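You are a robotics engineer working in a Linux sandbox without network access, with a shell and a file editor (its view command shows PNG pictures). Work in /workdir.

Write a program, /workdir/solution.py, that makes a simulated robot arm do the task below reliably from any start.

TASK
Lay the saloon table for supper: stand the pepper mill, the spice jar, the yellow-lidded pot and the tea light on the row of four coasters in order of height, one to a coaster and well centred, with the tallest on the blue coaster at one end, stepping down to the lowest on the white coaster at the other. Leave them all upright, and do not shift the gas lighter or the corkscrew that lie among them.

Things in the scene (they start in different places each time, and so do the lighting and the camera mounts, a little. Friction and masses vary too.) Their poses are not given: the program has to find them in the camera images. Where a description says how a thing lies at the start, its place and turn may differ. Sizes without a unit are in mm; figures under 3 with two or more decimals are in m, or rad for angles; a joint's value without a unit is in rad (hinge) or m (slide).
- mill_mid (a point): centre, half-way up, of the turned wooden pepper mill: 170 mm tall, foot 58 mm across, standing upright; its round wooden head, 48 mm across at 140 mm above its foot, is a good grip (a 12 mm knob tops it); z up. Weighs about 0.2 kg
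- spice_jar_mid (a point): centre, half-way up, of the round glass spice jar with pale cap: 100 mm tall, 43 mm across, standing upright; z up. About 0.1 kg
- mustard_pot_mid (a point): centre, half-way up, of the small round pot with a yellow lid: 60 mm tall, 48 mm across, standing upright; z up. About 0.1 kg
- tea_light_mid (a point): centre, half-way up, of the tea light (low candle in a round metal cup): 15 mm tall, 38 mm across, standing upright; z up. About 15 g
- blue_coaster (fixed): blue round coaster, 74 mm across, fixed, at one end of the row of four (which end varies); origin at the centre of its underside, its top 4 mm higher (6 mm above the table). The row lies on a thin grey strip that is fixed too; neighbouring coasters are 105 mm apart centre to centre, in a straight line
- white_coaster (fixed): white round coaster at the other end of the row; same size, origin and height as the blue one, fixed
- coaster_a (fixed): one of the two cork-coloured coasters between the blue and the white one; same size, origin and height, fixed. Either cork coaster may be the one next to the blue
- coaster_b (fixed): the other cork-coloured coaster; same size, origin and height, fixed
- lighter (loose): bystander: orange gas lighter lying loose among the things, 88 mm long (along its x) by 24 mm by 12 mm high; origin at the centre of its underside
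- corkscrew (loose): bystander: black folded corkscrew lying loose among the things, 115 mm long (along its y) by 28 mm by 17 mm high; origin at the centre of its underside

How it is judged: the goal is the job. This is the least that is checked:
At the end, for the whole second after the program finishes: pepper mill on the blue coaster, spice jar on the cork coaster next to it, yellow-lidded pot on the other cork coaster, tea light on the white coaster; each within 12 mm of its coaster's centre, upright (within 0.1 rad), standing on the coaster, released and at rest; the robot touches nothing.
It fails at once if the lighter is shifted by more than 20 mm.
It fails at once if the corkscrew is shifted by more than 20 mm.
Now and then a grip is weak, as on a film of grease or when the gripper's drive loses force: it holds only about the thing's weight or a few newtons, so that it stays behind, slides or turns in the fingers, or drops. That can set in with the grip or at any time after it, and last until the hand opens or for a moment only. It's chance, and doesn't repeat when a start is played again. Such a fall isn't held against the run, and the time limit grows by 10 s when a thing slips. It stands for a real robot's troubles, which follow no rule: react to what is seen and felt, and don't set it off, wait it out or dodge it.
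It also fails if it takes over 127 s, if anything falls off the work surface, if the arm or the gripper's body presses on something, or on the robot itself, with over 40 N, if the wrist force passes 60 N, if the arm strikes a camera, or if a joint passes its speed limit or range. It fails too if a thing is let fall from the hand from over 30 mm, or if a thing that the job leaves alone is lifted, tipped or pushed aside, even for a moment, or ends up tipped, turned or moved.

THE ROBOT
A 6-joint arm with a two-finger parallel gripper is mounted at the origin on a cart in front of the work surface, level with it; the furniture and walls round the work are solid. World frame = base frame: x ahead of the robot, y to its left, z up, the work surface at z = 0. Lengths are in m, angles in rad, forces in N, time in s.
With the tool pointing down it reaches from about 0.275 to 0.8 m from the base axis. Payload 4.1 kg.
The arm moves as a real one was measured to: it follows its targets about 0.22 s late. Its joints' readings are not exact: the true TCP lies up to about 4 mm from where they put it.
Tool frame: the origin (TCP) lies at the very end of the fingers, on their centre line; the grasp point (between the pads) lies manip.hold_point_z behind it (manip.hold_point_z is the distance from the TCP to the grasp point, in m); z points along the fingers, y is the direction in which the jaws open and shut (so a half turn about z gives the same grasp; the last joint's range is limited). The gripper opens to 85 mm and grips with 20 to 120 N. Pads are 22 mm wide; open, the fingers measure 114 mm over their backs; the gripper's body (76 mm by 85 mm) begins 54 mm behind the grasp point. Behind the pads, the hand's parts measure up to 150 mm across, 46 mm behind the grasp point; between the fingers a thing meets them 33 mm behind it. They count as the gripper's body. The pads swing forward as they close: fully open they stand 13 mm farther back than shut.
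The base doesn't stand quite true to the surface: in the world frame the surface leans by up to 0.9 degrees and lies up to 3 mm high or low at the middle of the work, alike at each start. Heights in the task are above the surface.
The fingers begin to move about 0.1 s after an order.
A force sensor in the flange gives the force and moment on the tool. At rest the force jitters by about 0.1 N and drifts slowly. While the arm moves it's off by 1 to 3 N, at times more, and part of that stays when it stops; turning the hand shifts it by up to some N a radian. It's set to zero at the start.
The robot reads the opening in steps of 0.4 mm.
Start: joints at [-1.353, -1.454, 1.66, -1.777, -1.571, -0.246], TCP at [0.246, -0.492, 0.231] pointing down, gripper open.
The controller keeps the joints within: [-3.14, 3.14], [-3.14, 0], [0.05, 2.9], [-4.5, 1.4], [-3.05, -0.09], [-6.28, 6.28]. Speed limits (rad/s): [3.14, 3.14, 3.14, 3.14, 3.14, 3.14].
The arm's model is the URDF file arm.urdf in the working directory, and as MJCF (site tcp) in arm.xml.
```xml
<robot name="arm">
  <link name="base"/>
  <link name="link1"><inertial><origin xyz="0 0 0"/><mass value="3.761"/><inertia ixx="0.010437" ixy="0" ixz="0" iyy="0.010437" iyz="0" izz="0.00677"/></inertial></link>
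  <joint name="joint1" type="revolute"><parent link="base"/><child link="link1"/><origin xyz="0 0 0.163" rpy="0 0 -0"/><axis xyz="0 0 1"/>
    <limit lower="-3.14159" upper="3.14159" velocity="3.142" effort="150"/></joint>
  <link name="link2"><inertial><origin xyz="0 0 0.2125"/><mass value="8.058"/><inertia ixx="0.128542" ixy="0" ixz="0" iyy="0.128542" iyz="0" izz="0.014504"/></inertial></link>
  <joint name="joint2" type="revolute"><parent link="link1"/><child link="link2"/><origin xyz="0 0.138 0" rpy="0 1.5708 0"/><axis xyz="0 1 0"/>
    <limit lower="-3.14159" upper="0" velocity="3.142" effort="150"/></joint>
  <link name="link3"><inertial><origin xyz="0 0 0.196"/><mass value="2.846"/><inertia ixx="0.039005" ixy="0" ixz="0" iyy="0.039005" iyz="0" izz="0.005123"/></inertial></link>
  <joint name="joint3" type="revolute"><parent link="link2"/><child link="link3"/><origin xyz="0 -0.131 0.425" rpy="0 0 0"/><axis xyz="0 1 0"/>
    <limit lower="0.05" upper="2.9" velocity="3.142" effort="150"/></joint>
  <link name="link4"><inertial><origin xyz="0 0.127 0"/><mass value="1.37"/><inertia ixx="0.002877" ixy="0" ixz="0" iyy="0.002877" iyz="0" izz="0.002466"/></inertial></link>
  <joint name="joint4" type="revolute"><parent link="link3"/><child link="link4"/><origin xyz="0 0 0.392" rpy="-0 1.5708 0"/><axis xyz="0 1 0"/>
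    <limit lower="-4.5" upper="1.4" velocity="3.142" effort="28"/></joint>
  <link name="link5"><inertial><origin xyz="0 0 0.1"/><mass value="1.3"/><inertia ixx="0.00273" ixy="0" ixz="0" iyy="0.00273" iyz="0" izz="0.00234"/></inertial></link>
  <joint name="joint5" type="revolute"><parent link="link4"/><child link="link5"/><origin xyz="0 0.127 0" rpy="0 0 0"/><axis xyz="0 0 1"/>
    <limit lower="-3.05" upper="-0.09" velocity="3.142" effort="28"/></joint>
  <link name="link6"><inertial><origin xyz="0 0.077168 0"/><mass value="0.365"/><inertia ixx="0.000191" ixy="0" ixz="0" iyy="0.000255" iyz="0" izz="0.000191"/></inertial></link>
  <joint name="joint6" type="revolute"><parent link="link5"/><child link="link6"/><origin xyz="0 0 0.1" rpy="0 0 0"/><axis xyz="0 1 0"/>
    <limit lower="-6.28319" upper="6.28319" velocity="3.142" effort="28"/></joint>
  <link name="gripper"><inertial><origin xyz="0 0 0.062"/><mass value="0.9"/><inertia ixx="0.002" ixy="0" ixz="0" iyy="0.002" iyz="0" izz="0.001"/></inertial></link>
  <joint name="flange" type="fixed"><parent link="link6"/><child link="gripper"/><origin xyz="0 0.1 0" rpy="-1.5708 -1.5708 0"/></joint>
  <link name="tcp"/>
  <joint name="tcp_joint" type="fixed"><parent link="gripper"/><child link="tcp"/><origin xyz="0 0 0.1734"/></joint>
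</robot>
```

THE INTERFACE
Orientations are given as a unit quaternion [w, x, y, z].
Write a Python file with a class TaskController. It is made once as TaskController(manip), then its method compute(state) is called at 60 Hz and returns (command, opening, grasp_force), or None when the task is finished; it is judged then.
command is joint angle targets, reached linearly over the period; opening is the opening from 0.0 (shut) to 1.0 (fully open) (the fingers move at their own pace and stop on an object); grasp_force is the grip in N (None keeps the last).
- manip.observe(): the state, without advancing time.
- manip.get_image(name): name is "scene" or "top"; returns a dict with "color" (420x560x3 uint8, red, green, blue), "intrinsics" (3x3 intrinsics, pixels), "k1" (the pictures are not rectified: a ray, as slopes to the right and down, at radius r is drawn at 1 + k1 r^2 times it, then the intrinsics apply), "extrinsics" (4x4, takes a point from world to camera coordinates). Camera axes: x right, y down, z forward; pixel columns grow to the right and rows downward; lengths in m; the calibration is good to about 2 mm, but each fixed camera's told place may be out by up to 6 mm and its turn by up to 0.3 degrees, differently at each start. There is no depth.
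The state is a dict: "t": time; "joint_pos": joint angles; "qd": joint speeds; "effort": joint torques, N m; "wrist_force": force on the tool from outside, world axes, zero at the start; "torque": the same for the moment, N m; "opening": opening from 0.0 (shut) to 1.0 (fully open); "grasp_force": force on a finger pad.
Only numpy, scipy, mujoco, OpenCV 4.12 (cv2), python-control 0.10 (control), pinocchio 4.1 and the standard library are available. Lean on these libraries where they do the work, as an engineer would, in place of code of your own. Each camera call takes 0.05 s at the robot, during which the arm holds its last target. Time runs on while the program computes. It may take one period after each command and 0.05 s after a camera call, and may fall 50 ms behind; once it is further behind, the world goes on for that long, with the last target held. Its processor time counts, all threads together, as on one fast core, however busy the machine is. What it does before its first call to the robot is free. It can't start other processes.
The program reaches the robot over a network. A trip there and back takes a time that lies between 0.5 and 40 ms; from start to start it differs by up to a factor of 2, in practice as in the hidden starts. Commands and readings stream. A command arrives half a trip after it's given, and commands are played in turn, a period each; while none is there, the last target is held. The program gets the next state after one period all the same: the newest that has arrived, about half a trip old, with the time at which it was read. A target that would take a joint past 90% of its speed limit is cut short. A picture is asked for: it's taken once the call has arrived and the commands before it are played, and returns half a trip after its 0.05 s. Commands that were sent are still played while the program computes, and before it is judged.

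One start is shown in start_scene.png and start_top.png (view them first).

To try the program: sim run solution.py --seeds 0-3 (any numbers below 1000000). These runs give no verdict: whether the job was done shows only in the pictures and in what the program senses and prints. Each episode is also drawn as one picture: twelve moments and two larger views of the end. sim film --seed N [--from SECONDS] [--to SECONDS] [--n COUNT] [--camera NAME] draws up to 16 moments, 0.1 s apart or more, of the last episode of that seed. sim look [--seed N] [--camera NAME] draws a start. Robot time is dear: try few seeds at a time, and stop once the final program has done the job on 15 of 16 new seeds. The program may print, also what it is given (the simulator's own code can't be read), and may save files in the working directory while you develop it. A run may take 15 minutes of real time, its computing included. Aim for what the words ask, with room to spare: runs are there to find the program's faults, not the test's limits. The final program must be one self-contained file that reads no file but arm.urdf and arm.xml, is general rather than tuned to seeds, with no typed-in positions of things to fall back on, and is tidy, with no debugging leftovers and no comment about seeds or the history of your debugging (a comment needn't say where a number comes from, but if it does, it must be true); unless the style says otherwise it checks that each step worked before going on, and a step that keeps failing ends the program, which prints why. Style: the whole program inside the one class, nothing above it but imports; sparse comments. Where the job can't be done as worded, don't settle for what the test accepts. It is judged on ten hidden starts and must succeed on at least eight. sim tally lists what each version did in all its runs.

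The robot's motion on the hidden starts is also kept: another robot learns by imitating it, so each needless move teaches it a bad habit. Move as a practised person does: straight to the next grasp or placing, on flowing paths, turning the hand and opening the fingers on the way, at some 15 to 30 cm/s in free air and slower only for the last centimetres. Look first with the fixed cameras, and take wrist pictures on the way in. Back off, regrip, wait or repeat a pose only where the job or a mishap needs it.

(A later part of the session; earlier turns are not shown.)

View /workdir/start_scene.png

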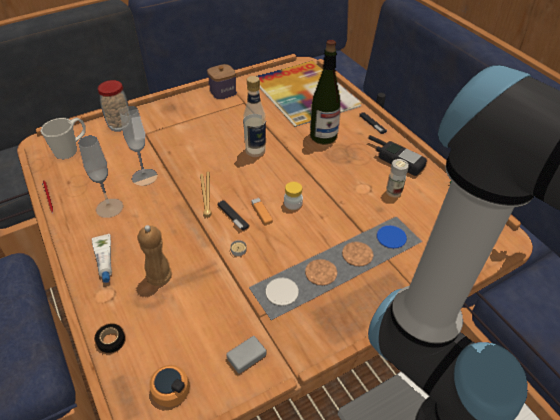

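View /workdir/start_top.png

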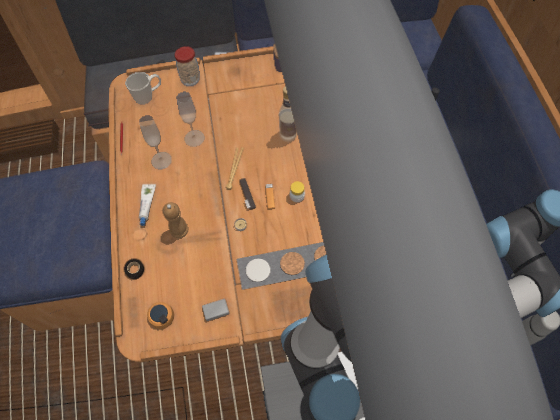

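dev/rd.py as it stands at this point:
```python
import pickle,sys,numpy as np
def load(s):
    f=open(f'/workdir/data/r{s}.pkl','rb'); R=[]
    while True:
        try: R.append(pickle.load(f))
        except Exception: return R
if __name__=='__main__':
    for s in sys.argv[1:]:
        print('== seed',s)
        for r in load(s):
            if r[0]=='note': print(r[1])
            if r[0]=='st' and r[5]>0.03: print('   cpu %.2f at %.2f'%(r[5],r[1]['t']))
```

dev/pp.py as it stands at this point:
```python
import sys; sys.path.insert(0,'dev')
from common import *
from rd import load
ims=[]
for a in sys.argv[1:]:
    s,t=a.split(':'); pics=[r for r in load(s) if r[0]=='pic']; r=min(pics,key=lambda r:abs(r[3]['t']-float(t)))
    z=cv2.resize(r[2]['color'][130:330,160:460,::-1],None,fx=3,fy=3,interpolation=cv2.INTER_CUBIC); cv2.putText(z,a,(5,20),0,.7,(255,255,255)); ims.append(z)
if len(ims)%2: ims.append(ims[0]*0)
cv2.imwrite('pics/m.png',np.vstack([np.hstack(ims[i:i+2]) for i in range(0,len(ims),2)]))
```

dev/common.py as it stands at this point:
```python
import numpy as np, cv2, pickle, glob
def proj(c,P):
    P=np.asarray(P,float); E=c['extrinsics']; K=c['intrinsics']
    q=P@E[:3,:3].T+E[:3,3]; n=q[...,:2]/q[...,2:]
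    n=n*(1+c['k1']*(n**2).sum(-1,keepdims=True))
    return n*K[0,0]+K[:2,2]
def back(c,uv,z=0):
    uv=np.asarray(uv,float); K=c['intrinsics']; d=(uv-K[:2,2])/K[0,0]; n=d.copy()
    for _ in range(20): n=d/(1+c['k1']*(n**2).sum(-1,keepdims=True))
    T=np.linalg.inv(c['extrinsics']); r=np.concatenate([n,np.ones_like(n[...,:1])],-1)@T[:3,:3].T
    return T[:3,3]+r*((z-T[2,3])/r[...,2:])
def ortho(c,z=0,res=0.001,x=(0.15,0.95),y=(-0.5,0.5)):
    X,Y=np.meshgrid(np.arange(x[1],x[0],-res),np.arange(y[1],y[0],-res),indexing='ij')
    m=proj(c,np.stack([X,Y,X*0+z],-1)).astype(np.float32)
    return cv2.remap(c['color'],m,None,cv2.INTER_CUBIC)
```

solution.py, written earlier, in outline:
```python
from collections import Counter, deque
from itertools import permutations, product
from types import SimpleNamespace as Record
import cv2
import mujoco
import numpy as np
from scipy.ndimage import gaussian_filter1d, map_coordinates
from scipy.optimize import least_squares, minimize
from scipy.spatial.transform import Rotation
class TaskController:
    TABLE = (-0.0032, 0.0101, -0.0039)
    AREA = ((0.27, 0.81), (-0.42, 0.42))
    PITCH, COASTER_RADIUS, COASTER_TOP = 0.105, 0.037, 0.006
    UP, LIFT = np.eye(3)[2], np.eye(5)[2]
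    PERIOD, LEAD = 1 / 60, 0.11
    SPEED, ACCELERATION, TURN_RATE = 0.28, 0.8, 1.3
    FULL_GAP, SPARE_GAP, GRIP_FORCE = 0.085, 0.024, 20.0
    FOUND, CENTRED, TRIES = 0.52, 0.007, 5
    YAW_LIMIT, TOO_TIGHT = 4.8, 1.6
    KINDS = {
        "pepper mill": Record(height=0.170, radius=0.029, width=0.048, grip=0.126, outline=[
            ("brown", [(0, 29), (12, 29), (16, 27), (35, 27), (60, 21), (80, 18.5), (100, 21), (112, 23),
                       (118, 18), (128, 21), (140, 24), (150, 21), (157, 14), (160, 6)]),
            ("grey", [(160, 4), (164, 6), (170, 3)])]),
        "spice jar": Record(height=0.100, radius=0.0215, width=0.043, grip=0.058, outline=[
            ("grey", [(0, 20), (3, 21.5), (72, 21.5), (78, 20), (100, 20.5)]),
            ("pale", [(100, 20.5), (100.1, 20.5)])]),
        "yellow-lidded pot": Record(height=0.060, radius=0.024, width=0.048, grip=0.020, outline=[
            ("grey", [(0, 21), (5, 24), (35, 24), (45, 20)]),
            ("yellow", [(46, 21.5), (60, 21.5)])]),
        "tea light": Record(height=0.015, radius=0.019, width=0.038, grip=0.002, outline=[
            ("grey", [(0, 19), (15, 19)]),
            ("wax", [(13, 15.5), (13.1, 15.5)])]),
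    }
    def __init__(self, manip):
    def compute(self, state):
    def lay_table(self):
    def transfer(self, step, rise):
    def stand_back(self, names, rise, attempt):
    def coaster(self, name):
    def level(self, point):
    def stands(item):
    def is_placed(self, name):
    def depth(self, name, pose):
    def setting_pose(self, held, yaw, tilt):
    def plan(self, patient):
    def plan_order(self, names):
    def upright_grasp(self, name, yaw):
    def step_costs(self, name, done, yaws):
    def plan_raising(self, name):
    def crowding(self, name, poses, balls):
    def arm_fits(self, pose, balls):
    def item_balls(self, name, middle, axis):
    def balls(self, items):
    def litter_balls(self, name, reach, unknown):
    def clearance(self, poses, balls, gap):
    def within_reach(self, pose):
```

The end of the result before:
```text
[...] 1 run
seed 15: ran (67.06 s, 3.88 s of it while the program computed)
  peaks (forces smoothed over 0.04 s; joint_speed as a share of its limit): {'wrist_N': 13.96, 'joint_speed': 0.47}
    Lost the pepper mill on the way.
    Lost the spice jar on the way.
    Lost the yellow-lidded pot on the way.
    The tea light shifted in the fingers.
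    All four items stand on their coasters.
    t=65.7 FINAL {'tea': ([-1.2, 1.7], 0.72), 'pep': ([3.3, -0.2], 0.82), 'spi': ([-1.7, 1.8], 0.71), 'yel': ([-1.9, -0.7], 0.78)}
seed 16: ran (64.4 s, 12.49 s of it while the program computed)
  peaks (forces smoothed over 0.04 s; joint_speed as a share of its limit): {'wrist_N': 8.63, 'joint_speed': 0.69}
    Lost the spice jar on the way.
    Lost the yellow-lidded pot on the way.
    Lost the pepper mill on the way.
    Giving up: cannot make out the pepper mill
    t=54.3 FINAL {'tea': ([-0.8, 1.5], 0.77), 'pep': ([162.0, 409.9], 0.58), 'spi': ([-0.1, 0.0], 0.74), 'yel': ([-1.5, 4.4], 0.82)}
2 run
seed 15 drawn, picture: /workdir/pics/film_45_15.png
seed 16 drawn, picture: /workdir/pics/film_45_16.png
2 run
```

```bash
cd /workdir; python3 dev/rd.py 16 | grep -v "hand\|cpu" | tail -32; python3 dev/rd.py 15 | grep "step\|fingers"; python3 dev/pp.py 16:26 16:45 16:54 15:66
```

View /workdir/pics/m.png

```text
   items pep[630.5 124.1] 0.78/1.0 tea[597.1 282. ] 0.83/1.0 spi[ 659.1 -161.9] LYING-79 0.78/1.0 yel[ 515.3 -287.3] 0.00/0.0?
18.47 fingers 72.0 -> 73.1 force 0.0 at [ 519.9 -280.   136.8]
   items pep[630.5 124.1] 0.78/1.0 tea[597.1 282. ] 0.83/1.0 spi[ 659.1 -161.9] LYING-79 0.78/1.0 yel[ 525.3 -266.2] LYING58 0.75/1.0?
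   items pep[630.5 124.1] 0.78/1.0 tea[597.1 282. ] 0.83/1.0 spi[ 659.1 -161.9] LYING-79 0.78/1.0 yel[ 525.3 -266.3] LYING58 0.75/1.0
20.76 step tea light [ 5.970e-01  2.820e-01  2.000e-03 -2.146e+00  0.000e+00] [-2.15  0.  ]
   items pep[629.4 123.8] 0.78/1.0 tea[595.8 281.4] 0.83/1.0 spi[ 658.6 -162.2] LYING-79 0.78/1.0 yel[ 525.1 -266.8] LYING58 0.75/1.0
25.18 fingers 0.0 -> 36.2 force 20.0 at [597.2 282.    2.2]
   items pep[629.4 123.8] 0.78/1.0 spi[ 658.6 -162.2] LYING-79 0.78/1.0 yel[ 525.1 -266.8] LYING58 0.75/1.0 tea[460.  148.2] 0.00/0.0?
27.66 fingers 62.0 -> 60.2 force 0.0 at [460.7 149.2   8.1]
27.66 step pepper mill [ 0.629  0.124  0.126 -2.146  0.   ] [-2.15  0.  ]
   items pep[629.1 123.6] 0.78/1.0 spi[ 658.2 -162.4] LYING-79 0.78/1.0 yel[ 524.7 -266.9] LYING58 0.75/1.0 tea[458.9 149.4] 0.66/1.0
30.17 fingers 0.0 -> 46.9 force 20.3 at [629.5 123.9 126.3]
   items spi[ 658.2 -162.3] LYING-79 0.78/1.0 yel[ 524.8 -266.9] LYING58 0.75/1.0 tea[458.9 149.5] 0.68/1.0 pep[596.8 232.8] 0.00/0.0?
35.42 fingers 72.0 -> 74.2 force 0.0 at [620.1 260.  194.3]
   items spi[ 658.3 -162.3] LYING-79 0.78/1.0 yel[ 524.8 -266.9] LYING58 0.75/1.0 tea[459.  149.5] 0.68/1.0 pep[605.7 244.2] LYING-132 0.61/1.0?
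   items spi[ 658.3 -162.3] LYING-79 0.78/1.0 yel[ 524.8 -266.9] LYING58 0.75/1.0 tea[459.  149.5] 0.68/1.0 pep[605.7 244.2] LYING-132 0.61/1.0
37.59 step spice jar [ 0.657 -0.155  0.014 -1.37   0.785] [-1.37 -0.79]
   items spi[ 659.2 -162.6] LYING-79 0.78/1.0 yel[ 525.8 -267.4] LYING58 0.75/1.0 tea[459.2 149.3] 0.76/1.0 pep[606.1 243.7] LYING-132 0.60/1.0
40.79 fingers 0.0 -> 40.8 force 25.9 at [ 656.7 -154.7   13.9]
   items yel[ 525.8 -267.4] LYING58 0.75/1.0 tea[459.4 149.3] 0.72/1.0 pep[605.9 244. ] LYING-132 0.48/1.0 spi[449.8 -61.5] 0.00/0.0?
45.07 fingers 67.0 -> 65.6 force 0.0 at [451.4 -69.1  48.7]
45.07 step yellow-lidded pot [ 0.522 -0.274  0.016 -2.121 -0.785] [-4.21  0.79]
   items yel[ 525.8 -267.4] LYING58 0.75/1.0 tea[459.2 149.3] 0.76/1.0 pep[606.  243.8] LYING-132 0.58/1.0 spi[449.8 -61.5] 0.00/0.0?
47.76 fingers 0.0 -> 46.6 force 22.4 at [ 521.8 -274.    16.4]
   items tea[459.2 149.3] 0.76/1.0 pep[606.  243.8] LYING-132 0.58/1.0? spi[449.8 -61.5] 0.00/0.0? yel[454.9  43.2] 0.00/0.0?
52.89 fingers 72.0 -> 70.2 force 0.0 at [458.6  36.4  29.3]
   items tea[459.1 149.4] 0.77/1.0 pep[606.  243.8] LYING-132 0.58/1.0? spi[449.5 -61.3] 0.74/0.9 yel[453.1  47.6] 0.80/1.0
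   items tea[459.  149.4] 0.77/1.0 pep[606.  243.8] LYING-132 0.58/1.0? spi[449.4 -61.3] 0.74/0.9 yel[453.1  47.7] 0.82/1.0
   items tea[458.9 149.5] 0.77/1.0 pep[606.  243.8] LYING-132 0.58/1.0? spi[449.3 -61.3] 0.74/0.9 yel[453.   47.8] 0.82/1.0
   items tea[458.9 149.5] 0.77/1.0 pep[606.  243.8] LYING-132 0.58/1.0? spi[449.3 -61.3] 0.74/0.9 yel[452.9  47.8] 0.82/1.0
   items tea[458.8 149.5] 0.77/1.0 pep[606.  243.8] LYING-132 0.58/1.0? spi[449.2 -61.2] 0.74/0.9 yel[452.9  47.8] 0.82/1.0
   items tea[458.8 149.6] 0.77/1.0 pep[606.  243.8] LYING-132 0.58/1.0? spi[449.1 -61.2] 0.74/0.9 yel[452.9  47.9] 0.82/1.0
0.06 step pepper mill [ 0.627  0.162  0.126 -1.107  0.   ] [-1.11  0.  ]
4.45 fingers 0.0 -> 46.6 force 20.2 at [630.2 172.6 126.3]
10.47 fingers 72.0 -> 74.2 force 0.0 at [ 420.  -180.   196.7]
14.03 step spice jar [ 0.615 -0.203  0.058 -1.044  0.   ] [-1.04  0.  ]
16.72 fingers 0.0 -> 41.2 force 22.8 at [ 615.2 -202.8   58.1]
22.12 fingers 67.0 -> 69.5 force 0.0 at [ 680.  -219.9  154.6]
23.97 step yellow-lidded pot [ 0.589 -0.117  0.02  -1.834  0.   ] [-1.83  0.  ]
25.82 fingers 0.0 -> 46.2 force 19.9 at [ 588.7 -117.3   20.4]
30.93 fingers 72.0 -> 74.2 force 0.0 at [ 559.9 -160.1  136.8]
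32.62 step tea light [ 0.579  0.291  0.002 -1.999  0.   ] [-2.  0.]
35.79 fingers 0.0 -> 36.2 force 19.9 at [579.5 290.7   2.2]
39.15 fingers 62.0 -> 60.9 force 0.0 at [501.5 -29.   14.2]
39.15 step pepper mill [ 0.424 -0.186  0.019 -0.995  0.785] [-0.99 -0.82]
41.74 fingers 0.0 -> 49.4 force 22.5 at [ 423.5 -186.2   18.9]
46.85 fingers 72.0 -> 69.5 force 0.0 at [454.9 274.5  82.9]
46.85 step spice jar [ 0.677 -0.215  0.014 -1.85   0.785] [-3.42 -0.79]
51.14 fingers 0.0 -> 39.8 force 25.8 at [ 676.6 -215.2   13.8]
56.45 fingers 67.0 -> 65.2 force 0.0 at [460.  179.6  48.3]
56.45 step yellow-lidded pot [ 0.559 -0.145  0.016 -2.033 -0.785] [-2.03  0.79]
59.77 fingers 0.0 -> 46.2 force 24.9 at [ 558.8 -145.3   16.4]
64.27 fingers 72.0 -> 70.9 force 0.0 at [488.2  80.6  27.7]
```

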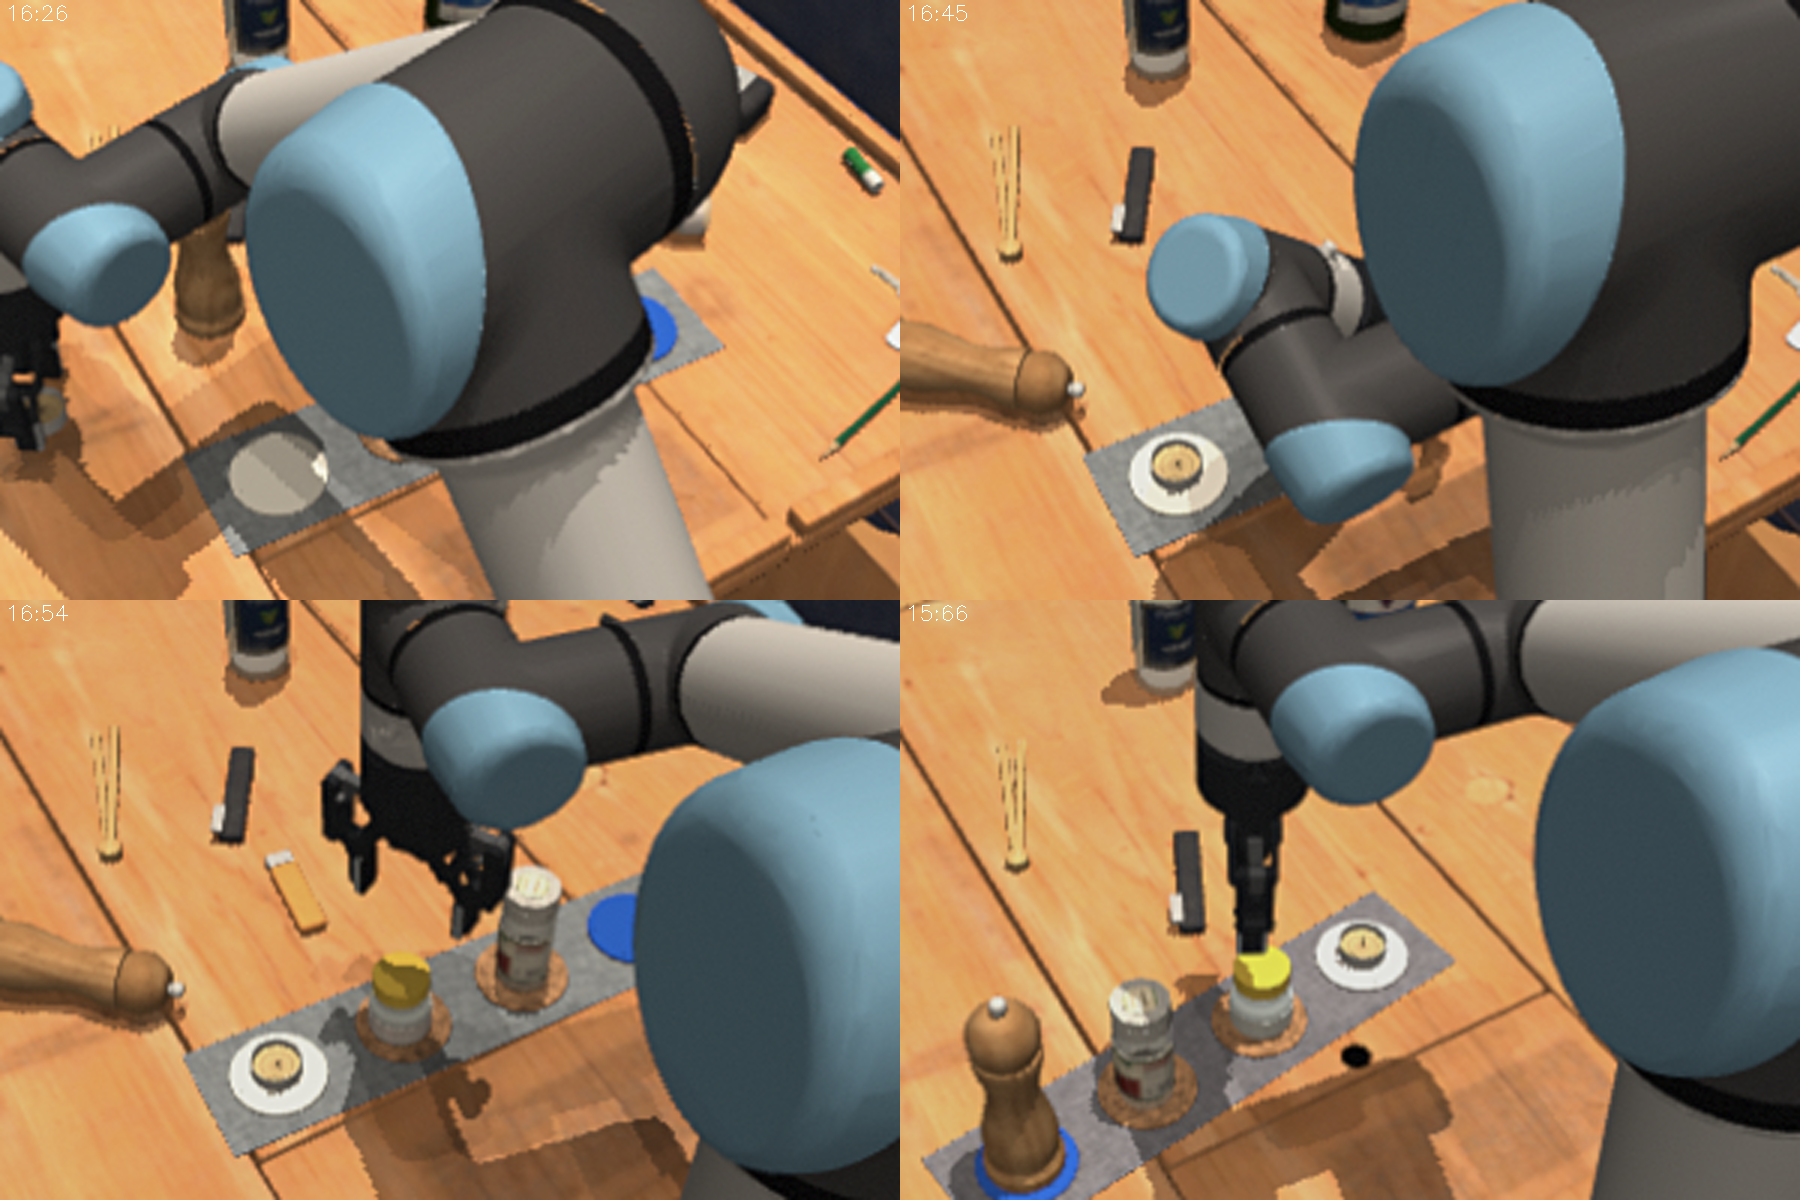

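```bash
cd /workdir; cat > dev/t5.py <<'E'
import sys; sys.path.insert(0,'.'); sys.path.insert(0,'dev')
from common import *
from rd import load
from solution import TaskController as T
np.set_printoptions(suppress=True,precision=3)
class M:
    def __init__(s,p,st): s.p=p; s.st=st
    def get_image(s,n): return s.p
    def observe(s): return s.st
def at(s,t):
    P=[r for r in load(s) if r[0]=='pic']; c=T(M(P[0][2],P[0][3])); c.state=P[0][3]; c.survey()
    r=min(P,key=lambda r:abs(r[3]['t']-t)); c.manip=M(r[2],r[3]); c.state=r[3]; c.correction=r[4]; c.take_picture(); return c
if __name__=='__main__':
  n='pepper mill'
  for s,t in ((16,37),(16,41),(16,45),(16,53),(16,54.3),(13,12.7),(15,14),(15,39)):
    c=at(s,t); clear=c.view.clear*~c.footprint(c.view.hand); c.FOUND=0.3
    ax=[np.array([np.cos(a),np.sin(a),-.037]) for a in np.radians(np.arange(0,360,20))]
    f=c.search(clear*(c.litter<1),n,ax,.0265); m=c.footprint(c.item_shape(n,f.middle,f.axis),2)
    g=c.search(clear*(c.litter<1)*~m,n,ax,.0265)
    print(s,t,'%.2f'%f.score,f.middle,np.degrees(np.arctan2(f.axis[1],f.axis[0])).round(),'next %.2f'%g.score,'brown %.2f'%c.view.maps['brown'][c.footprint(c.item_shape(n,f.middle,f.axis),0)].mean())
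  c=T(None); S=[r for r in load(9) if r[0]=='st' and 21.95<r[1]['t']<22.25]
  for r in S: print(round(r[1]['t'],3),(c.forward(r[1]['joint_pos'])[0][2]*1000).round(1),r[1]['wrist_force'][2].round(1))
E
python3 dev/t5.py
```

```text
16 37 0.61 [0.606 0.244 0.026] -132.0 next 0.43 brown 0.73
16 41 0.60 [0.606 0.244 0.026] -132.0 next 0.47 brown 0.74
16 45 0.50 [0.6   0.268 0.026] 54.0 next 0.43 brown 0.71
16 53 0.50 [0.6   0.268 0.026] 54.0 next 0.43 brown 0.66
16 54.3 0.51 [0.606 0.244 0.027] -132.0 next 0.43 brown 0.53
13 12.7 0.66 [ 0.472 -0.247  0.026] 20.0 next 0.42 brown 0.80
15 14 0.60 [ 0.428 -0.191  0.027] -57.0 next 0.47 brown 0.67
15 39 0.48 [ 0.363 -0.046  0.026] -96.0 next 0.51 brown 0.81
21.958 76.8 -0.9
21.975 75.9 -0.8
21.992 75.1 -0.8
22.008 74.3 -0.5
22.025 73.6 -0.8
22.042 72.8 -0.8
22.058 72.1 -1.0
22.075 71.5 -1.4
22.092 70.9 -1.3
22.108 70.3 12.6
22.125 70.0 26.1
22.142 69.9 33.7
22.158 69.8 32.5
22.175 69.8 35.1
22.192 70.0 19.7
22.208 70.3 3.7
22.225 70.4 -1.6
22.242 70.7 -1.3
```

```bash
cd /workdir; cat > dev/t6.py <<'E'
import sys; sys.path.insert(0,'.'); sys.path.insert(0,'dev')
from t5 import *
n='pepper mill'; D=[]
def ax(a): a=np.radians(a); return np.array([np.cos(a),np.sin(a),-.037])
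for s,t,xy,a in ((16,37,(.606,.244),-132),(16,54.3,(.606,.244),-132),(13,12.7,(.472,-.248),22),(15,14,(.428,-.191),-57)):
    c=at(s,t); D.append((c,c.view.clear*~c.footprint(c.view.hand),np.array([*xy,.0265]),ax(a)))
for f in sorted(glob.glob('data/s0*.pkl'))[::3]:
    d=pickle.load(open(f,'rb')); c=T(M(d['scene'],d['state'])); c.state=d['state']; c.survey(); D.append((c,c.view.clear,c.items[n].middle,c.UP))
K=T.KINDS[n]
Z=[0,10,14,30,45,60,75,90,102,111,116,120,128,140,150,157,160]; z0,r0=zip(*K.outline[0][1]); R=np.interp(Z,z0,r0); kn=np.array([4,6.,3])
def ev(R,kn):
    K.outline=[('brown',list(zip(Z,R))),('grey',[(160,kn[0]),(164.5,kn[1]),(170,kn[2])])]
    return np.array([c.fit_item(cl,n,m,a,[3]).score for c,cl,m,a in D])
W=np.array([2]*4+[1]*8)/16; x=np.r_[R,kn]; f=lambda x:ev(x[:-3],x[-3:])@W; best=f(x); print(ev(R,kn))
for step in (2,1,1,0.5):
    for k in range(len(x)):
        for s in (step,-step):
            y=x.copy(); y[k]+=s; v=f(y)
            if v>best+3e-4: x,best=y,v
print(ev(x[:-3],x[-3:])); print(list(zip(Z,x[:-3].round(1).tolist())),x[-3:])
ims=[]
for c,cl,m,a in D[:4]:
    fit=c.fit_item(cl,n,m,a,[3]); cor=c.project(c.view.cam,m).round().astype(int)-[55,40]
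    z=cv2.resize(c.view.picture['color'][cor[1]:cor[1]+80,cor[0]:cor[0]+110,::-1],None,fx=6,fy=6,interpolation=cv2.INTER_CUBIC)
    lab=np.zeros(z.shape[:2],np.uint8); c.paint(c.item_shape(n,fit.middle,a),lab,lambda k:200 if k=='brown' else 100,cor,6); z[cv2.Canny(lab,50,100)>0]=(0,255,0); ims.append(z)
cv2.imwrite('pics/m.png',np.vstack([np.hstack(ims[:2]),np.hstack(ims[2:])]))
E
python3 dev/t6.py
```

View /workdir/pics/m.png

```text
[0.6   0.507 0.625 0.594 0.732 0.817 0.747 0.8   0.761 0.781 0.77  0.809]
[0.638 0.533 0.653 0.622 0.741 0.87  0.794 0.824 0.806 0.804 0.803 0.853]
[(0, 28.0), (10, 29.0), (14, 26.0), (30, 27.0), (45, 25.6), (60, 22.0), (75, 19.1), (90, 18.8), (102, 21.3), (111, 22.8), (116, 24.2), (120, 22.6), (128, 24.0), (140, 25.0), (150, 19.0), (157, 13.0), (160, 6.0)] [4. 6. 1.]
```

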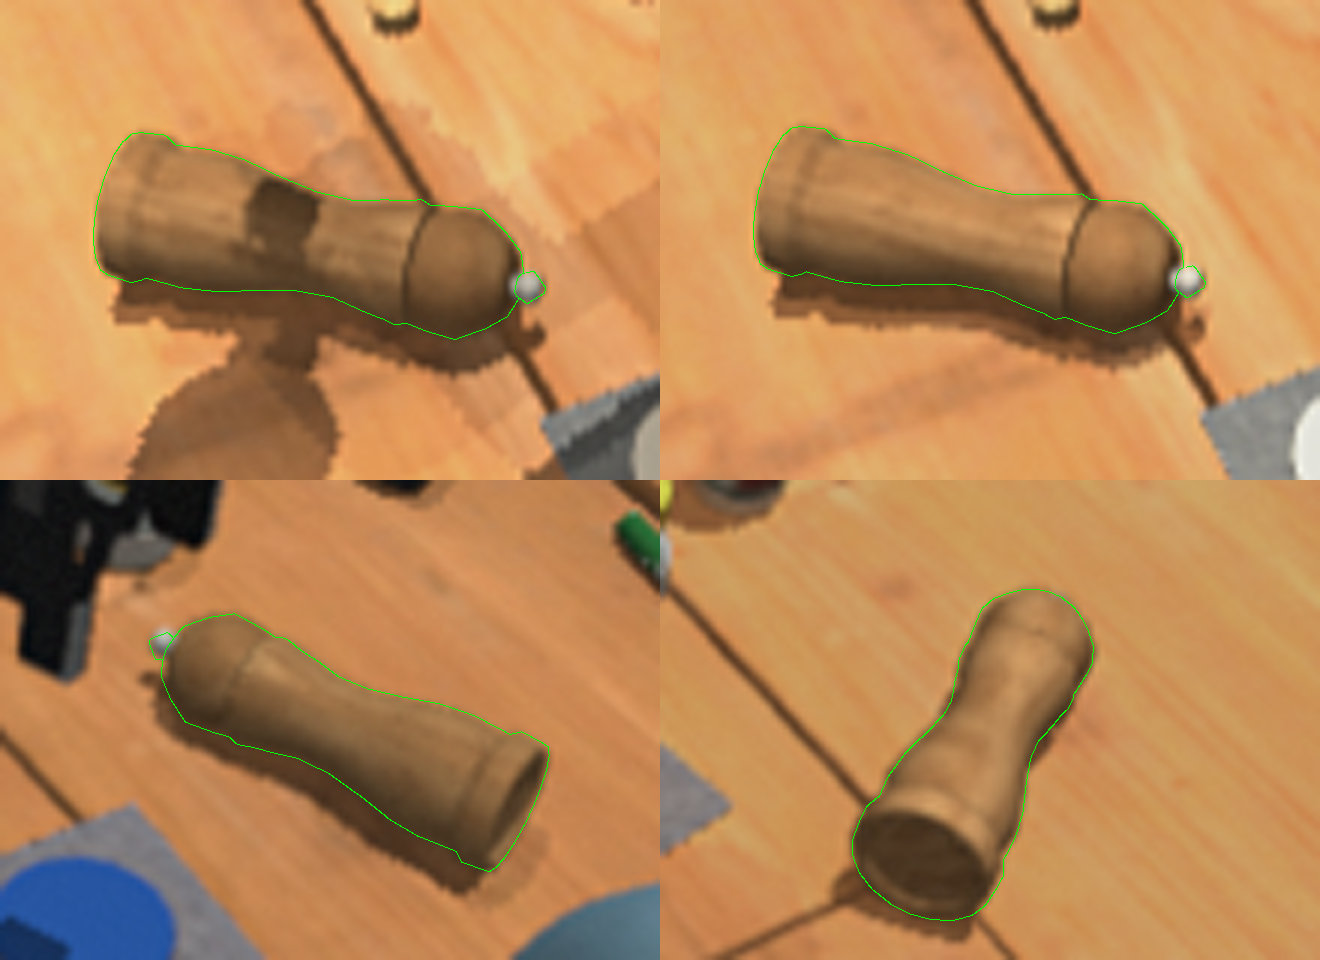

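```bash
cd /workdir; cat > dev/t7.py <<'E'
import sys; sys.path.insert(0,'.'); sys.path.insert(0,'dev')
from t5 import *
ims=[]
for s,t in ((16,37),(16,54.3),(13,12.7),(15,14)):
    c=at(s,t); L=np.log(cv2.blur(c.view.picture['color'],(3,3))[130:340,100:450].astype(np.float32)+6)
    u=L[...,1]-L[...,0]-c.wood[0]; v=L[...,2]-L[...,0]-c.wood[1]
    ims.append(np.hstack([c.view.picture['color'][130:340,100:450,::-1]]+[cv2.applyColorMap(np.clip(128+f*g,0,255).astype(np.uint8),cv2.COLORMAP_TURBO) for f,g in ((u,800),(u-.45*v,1600))]))
cv2.imwrite('pics/m.png',cv2.resize(np.vstack(ims),None,fx=1.7,fy=1.7))
E
python3 dev/t7.py
```

View /workdir/pics/m.png

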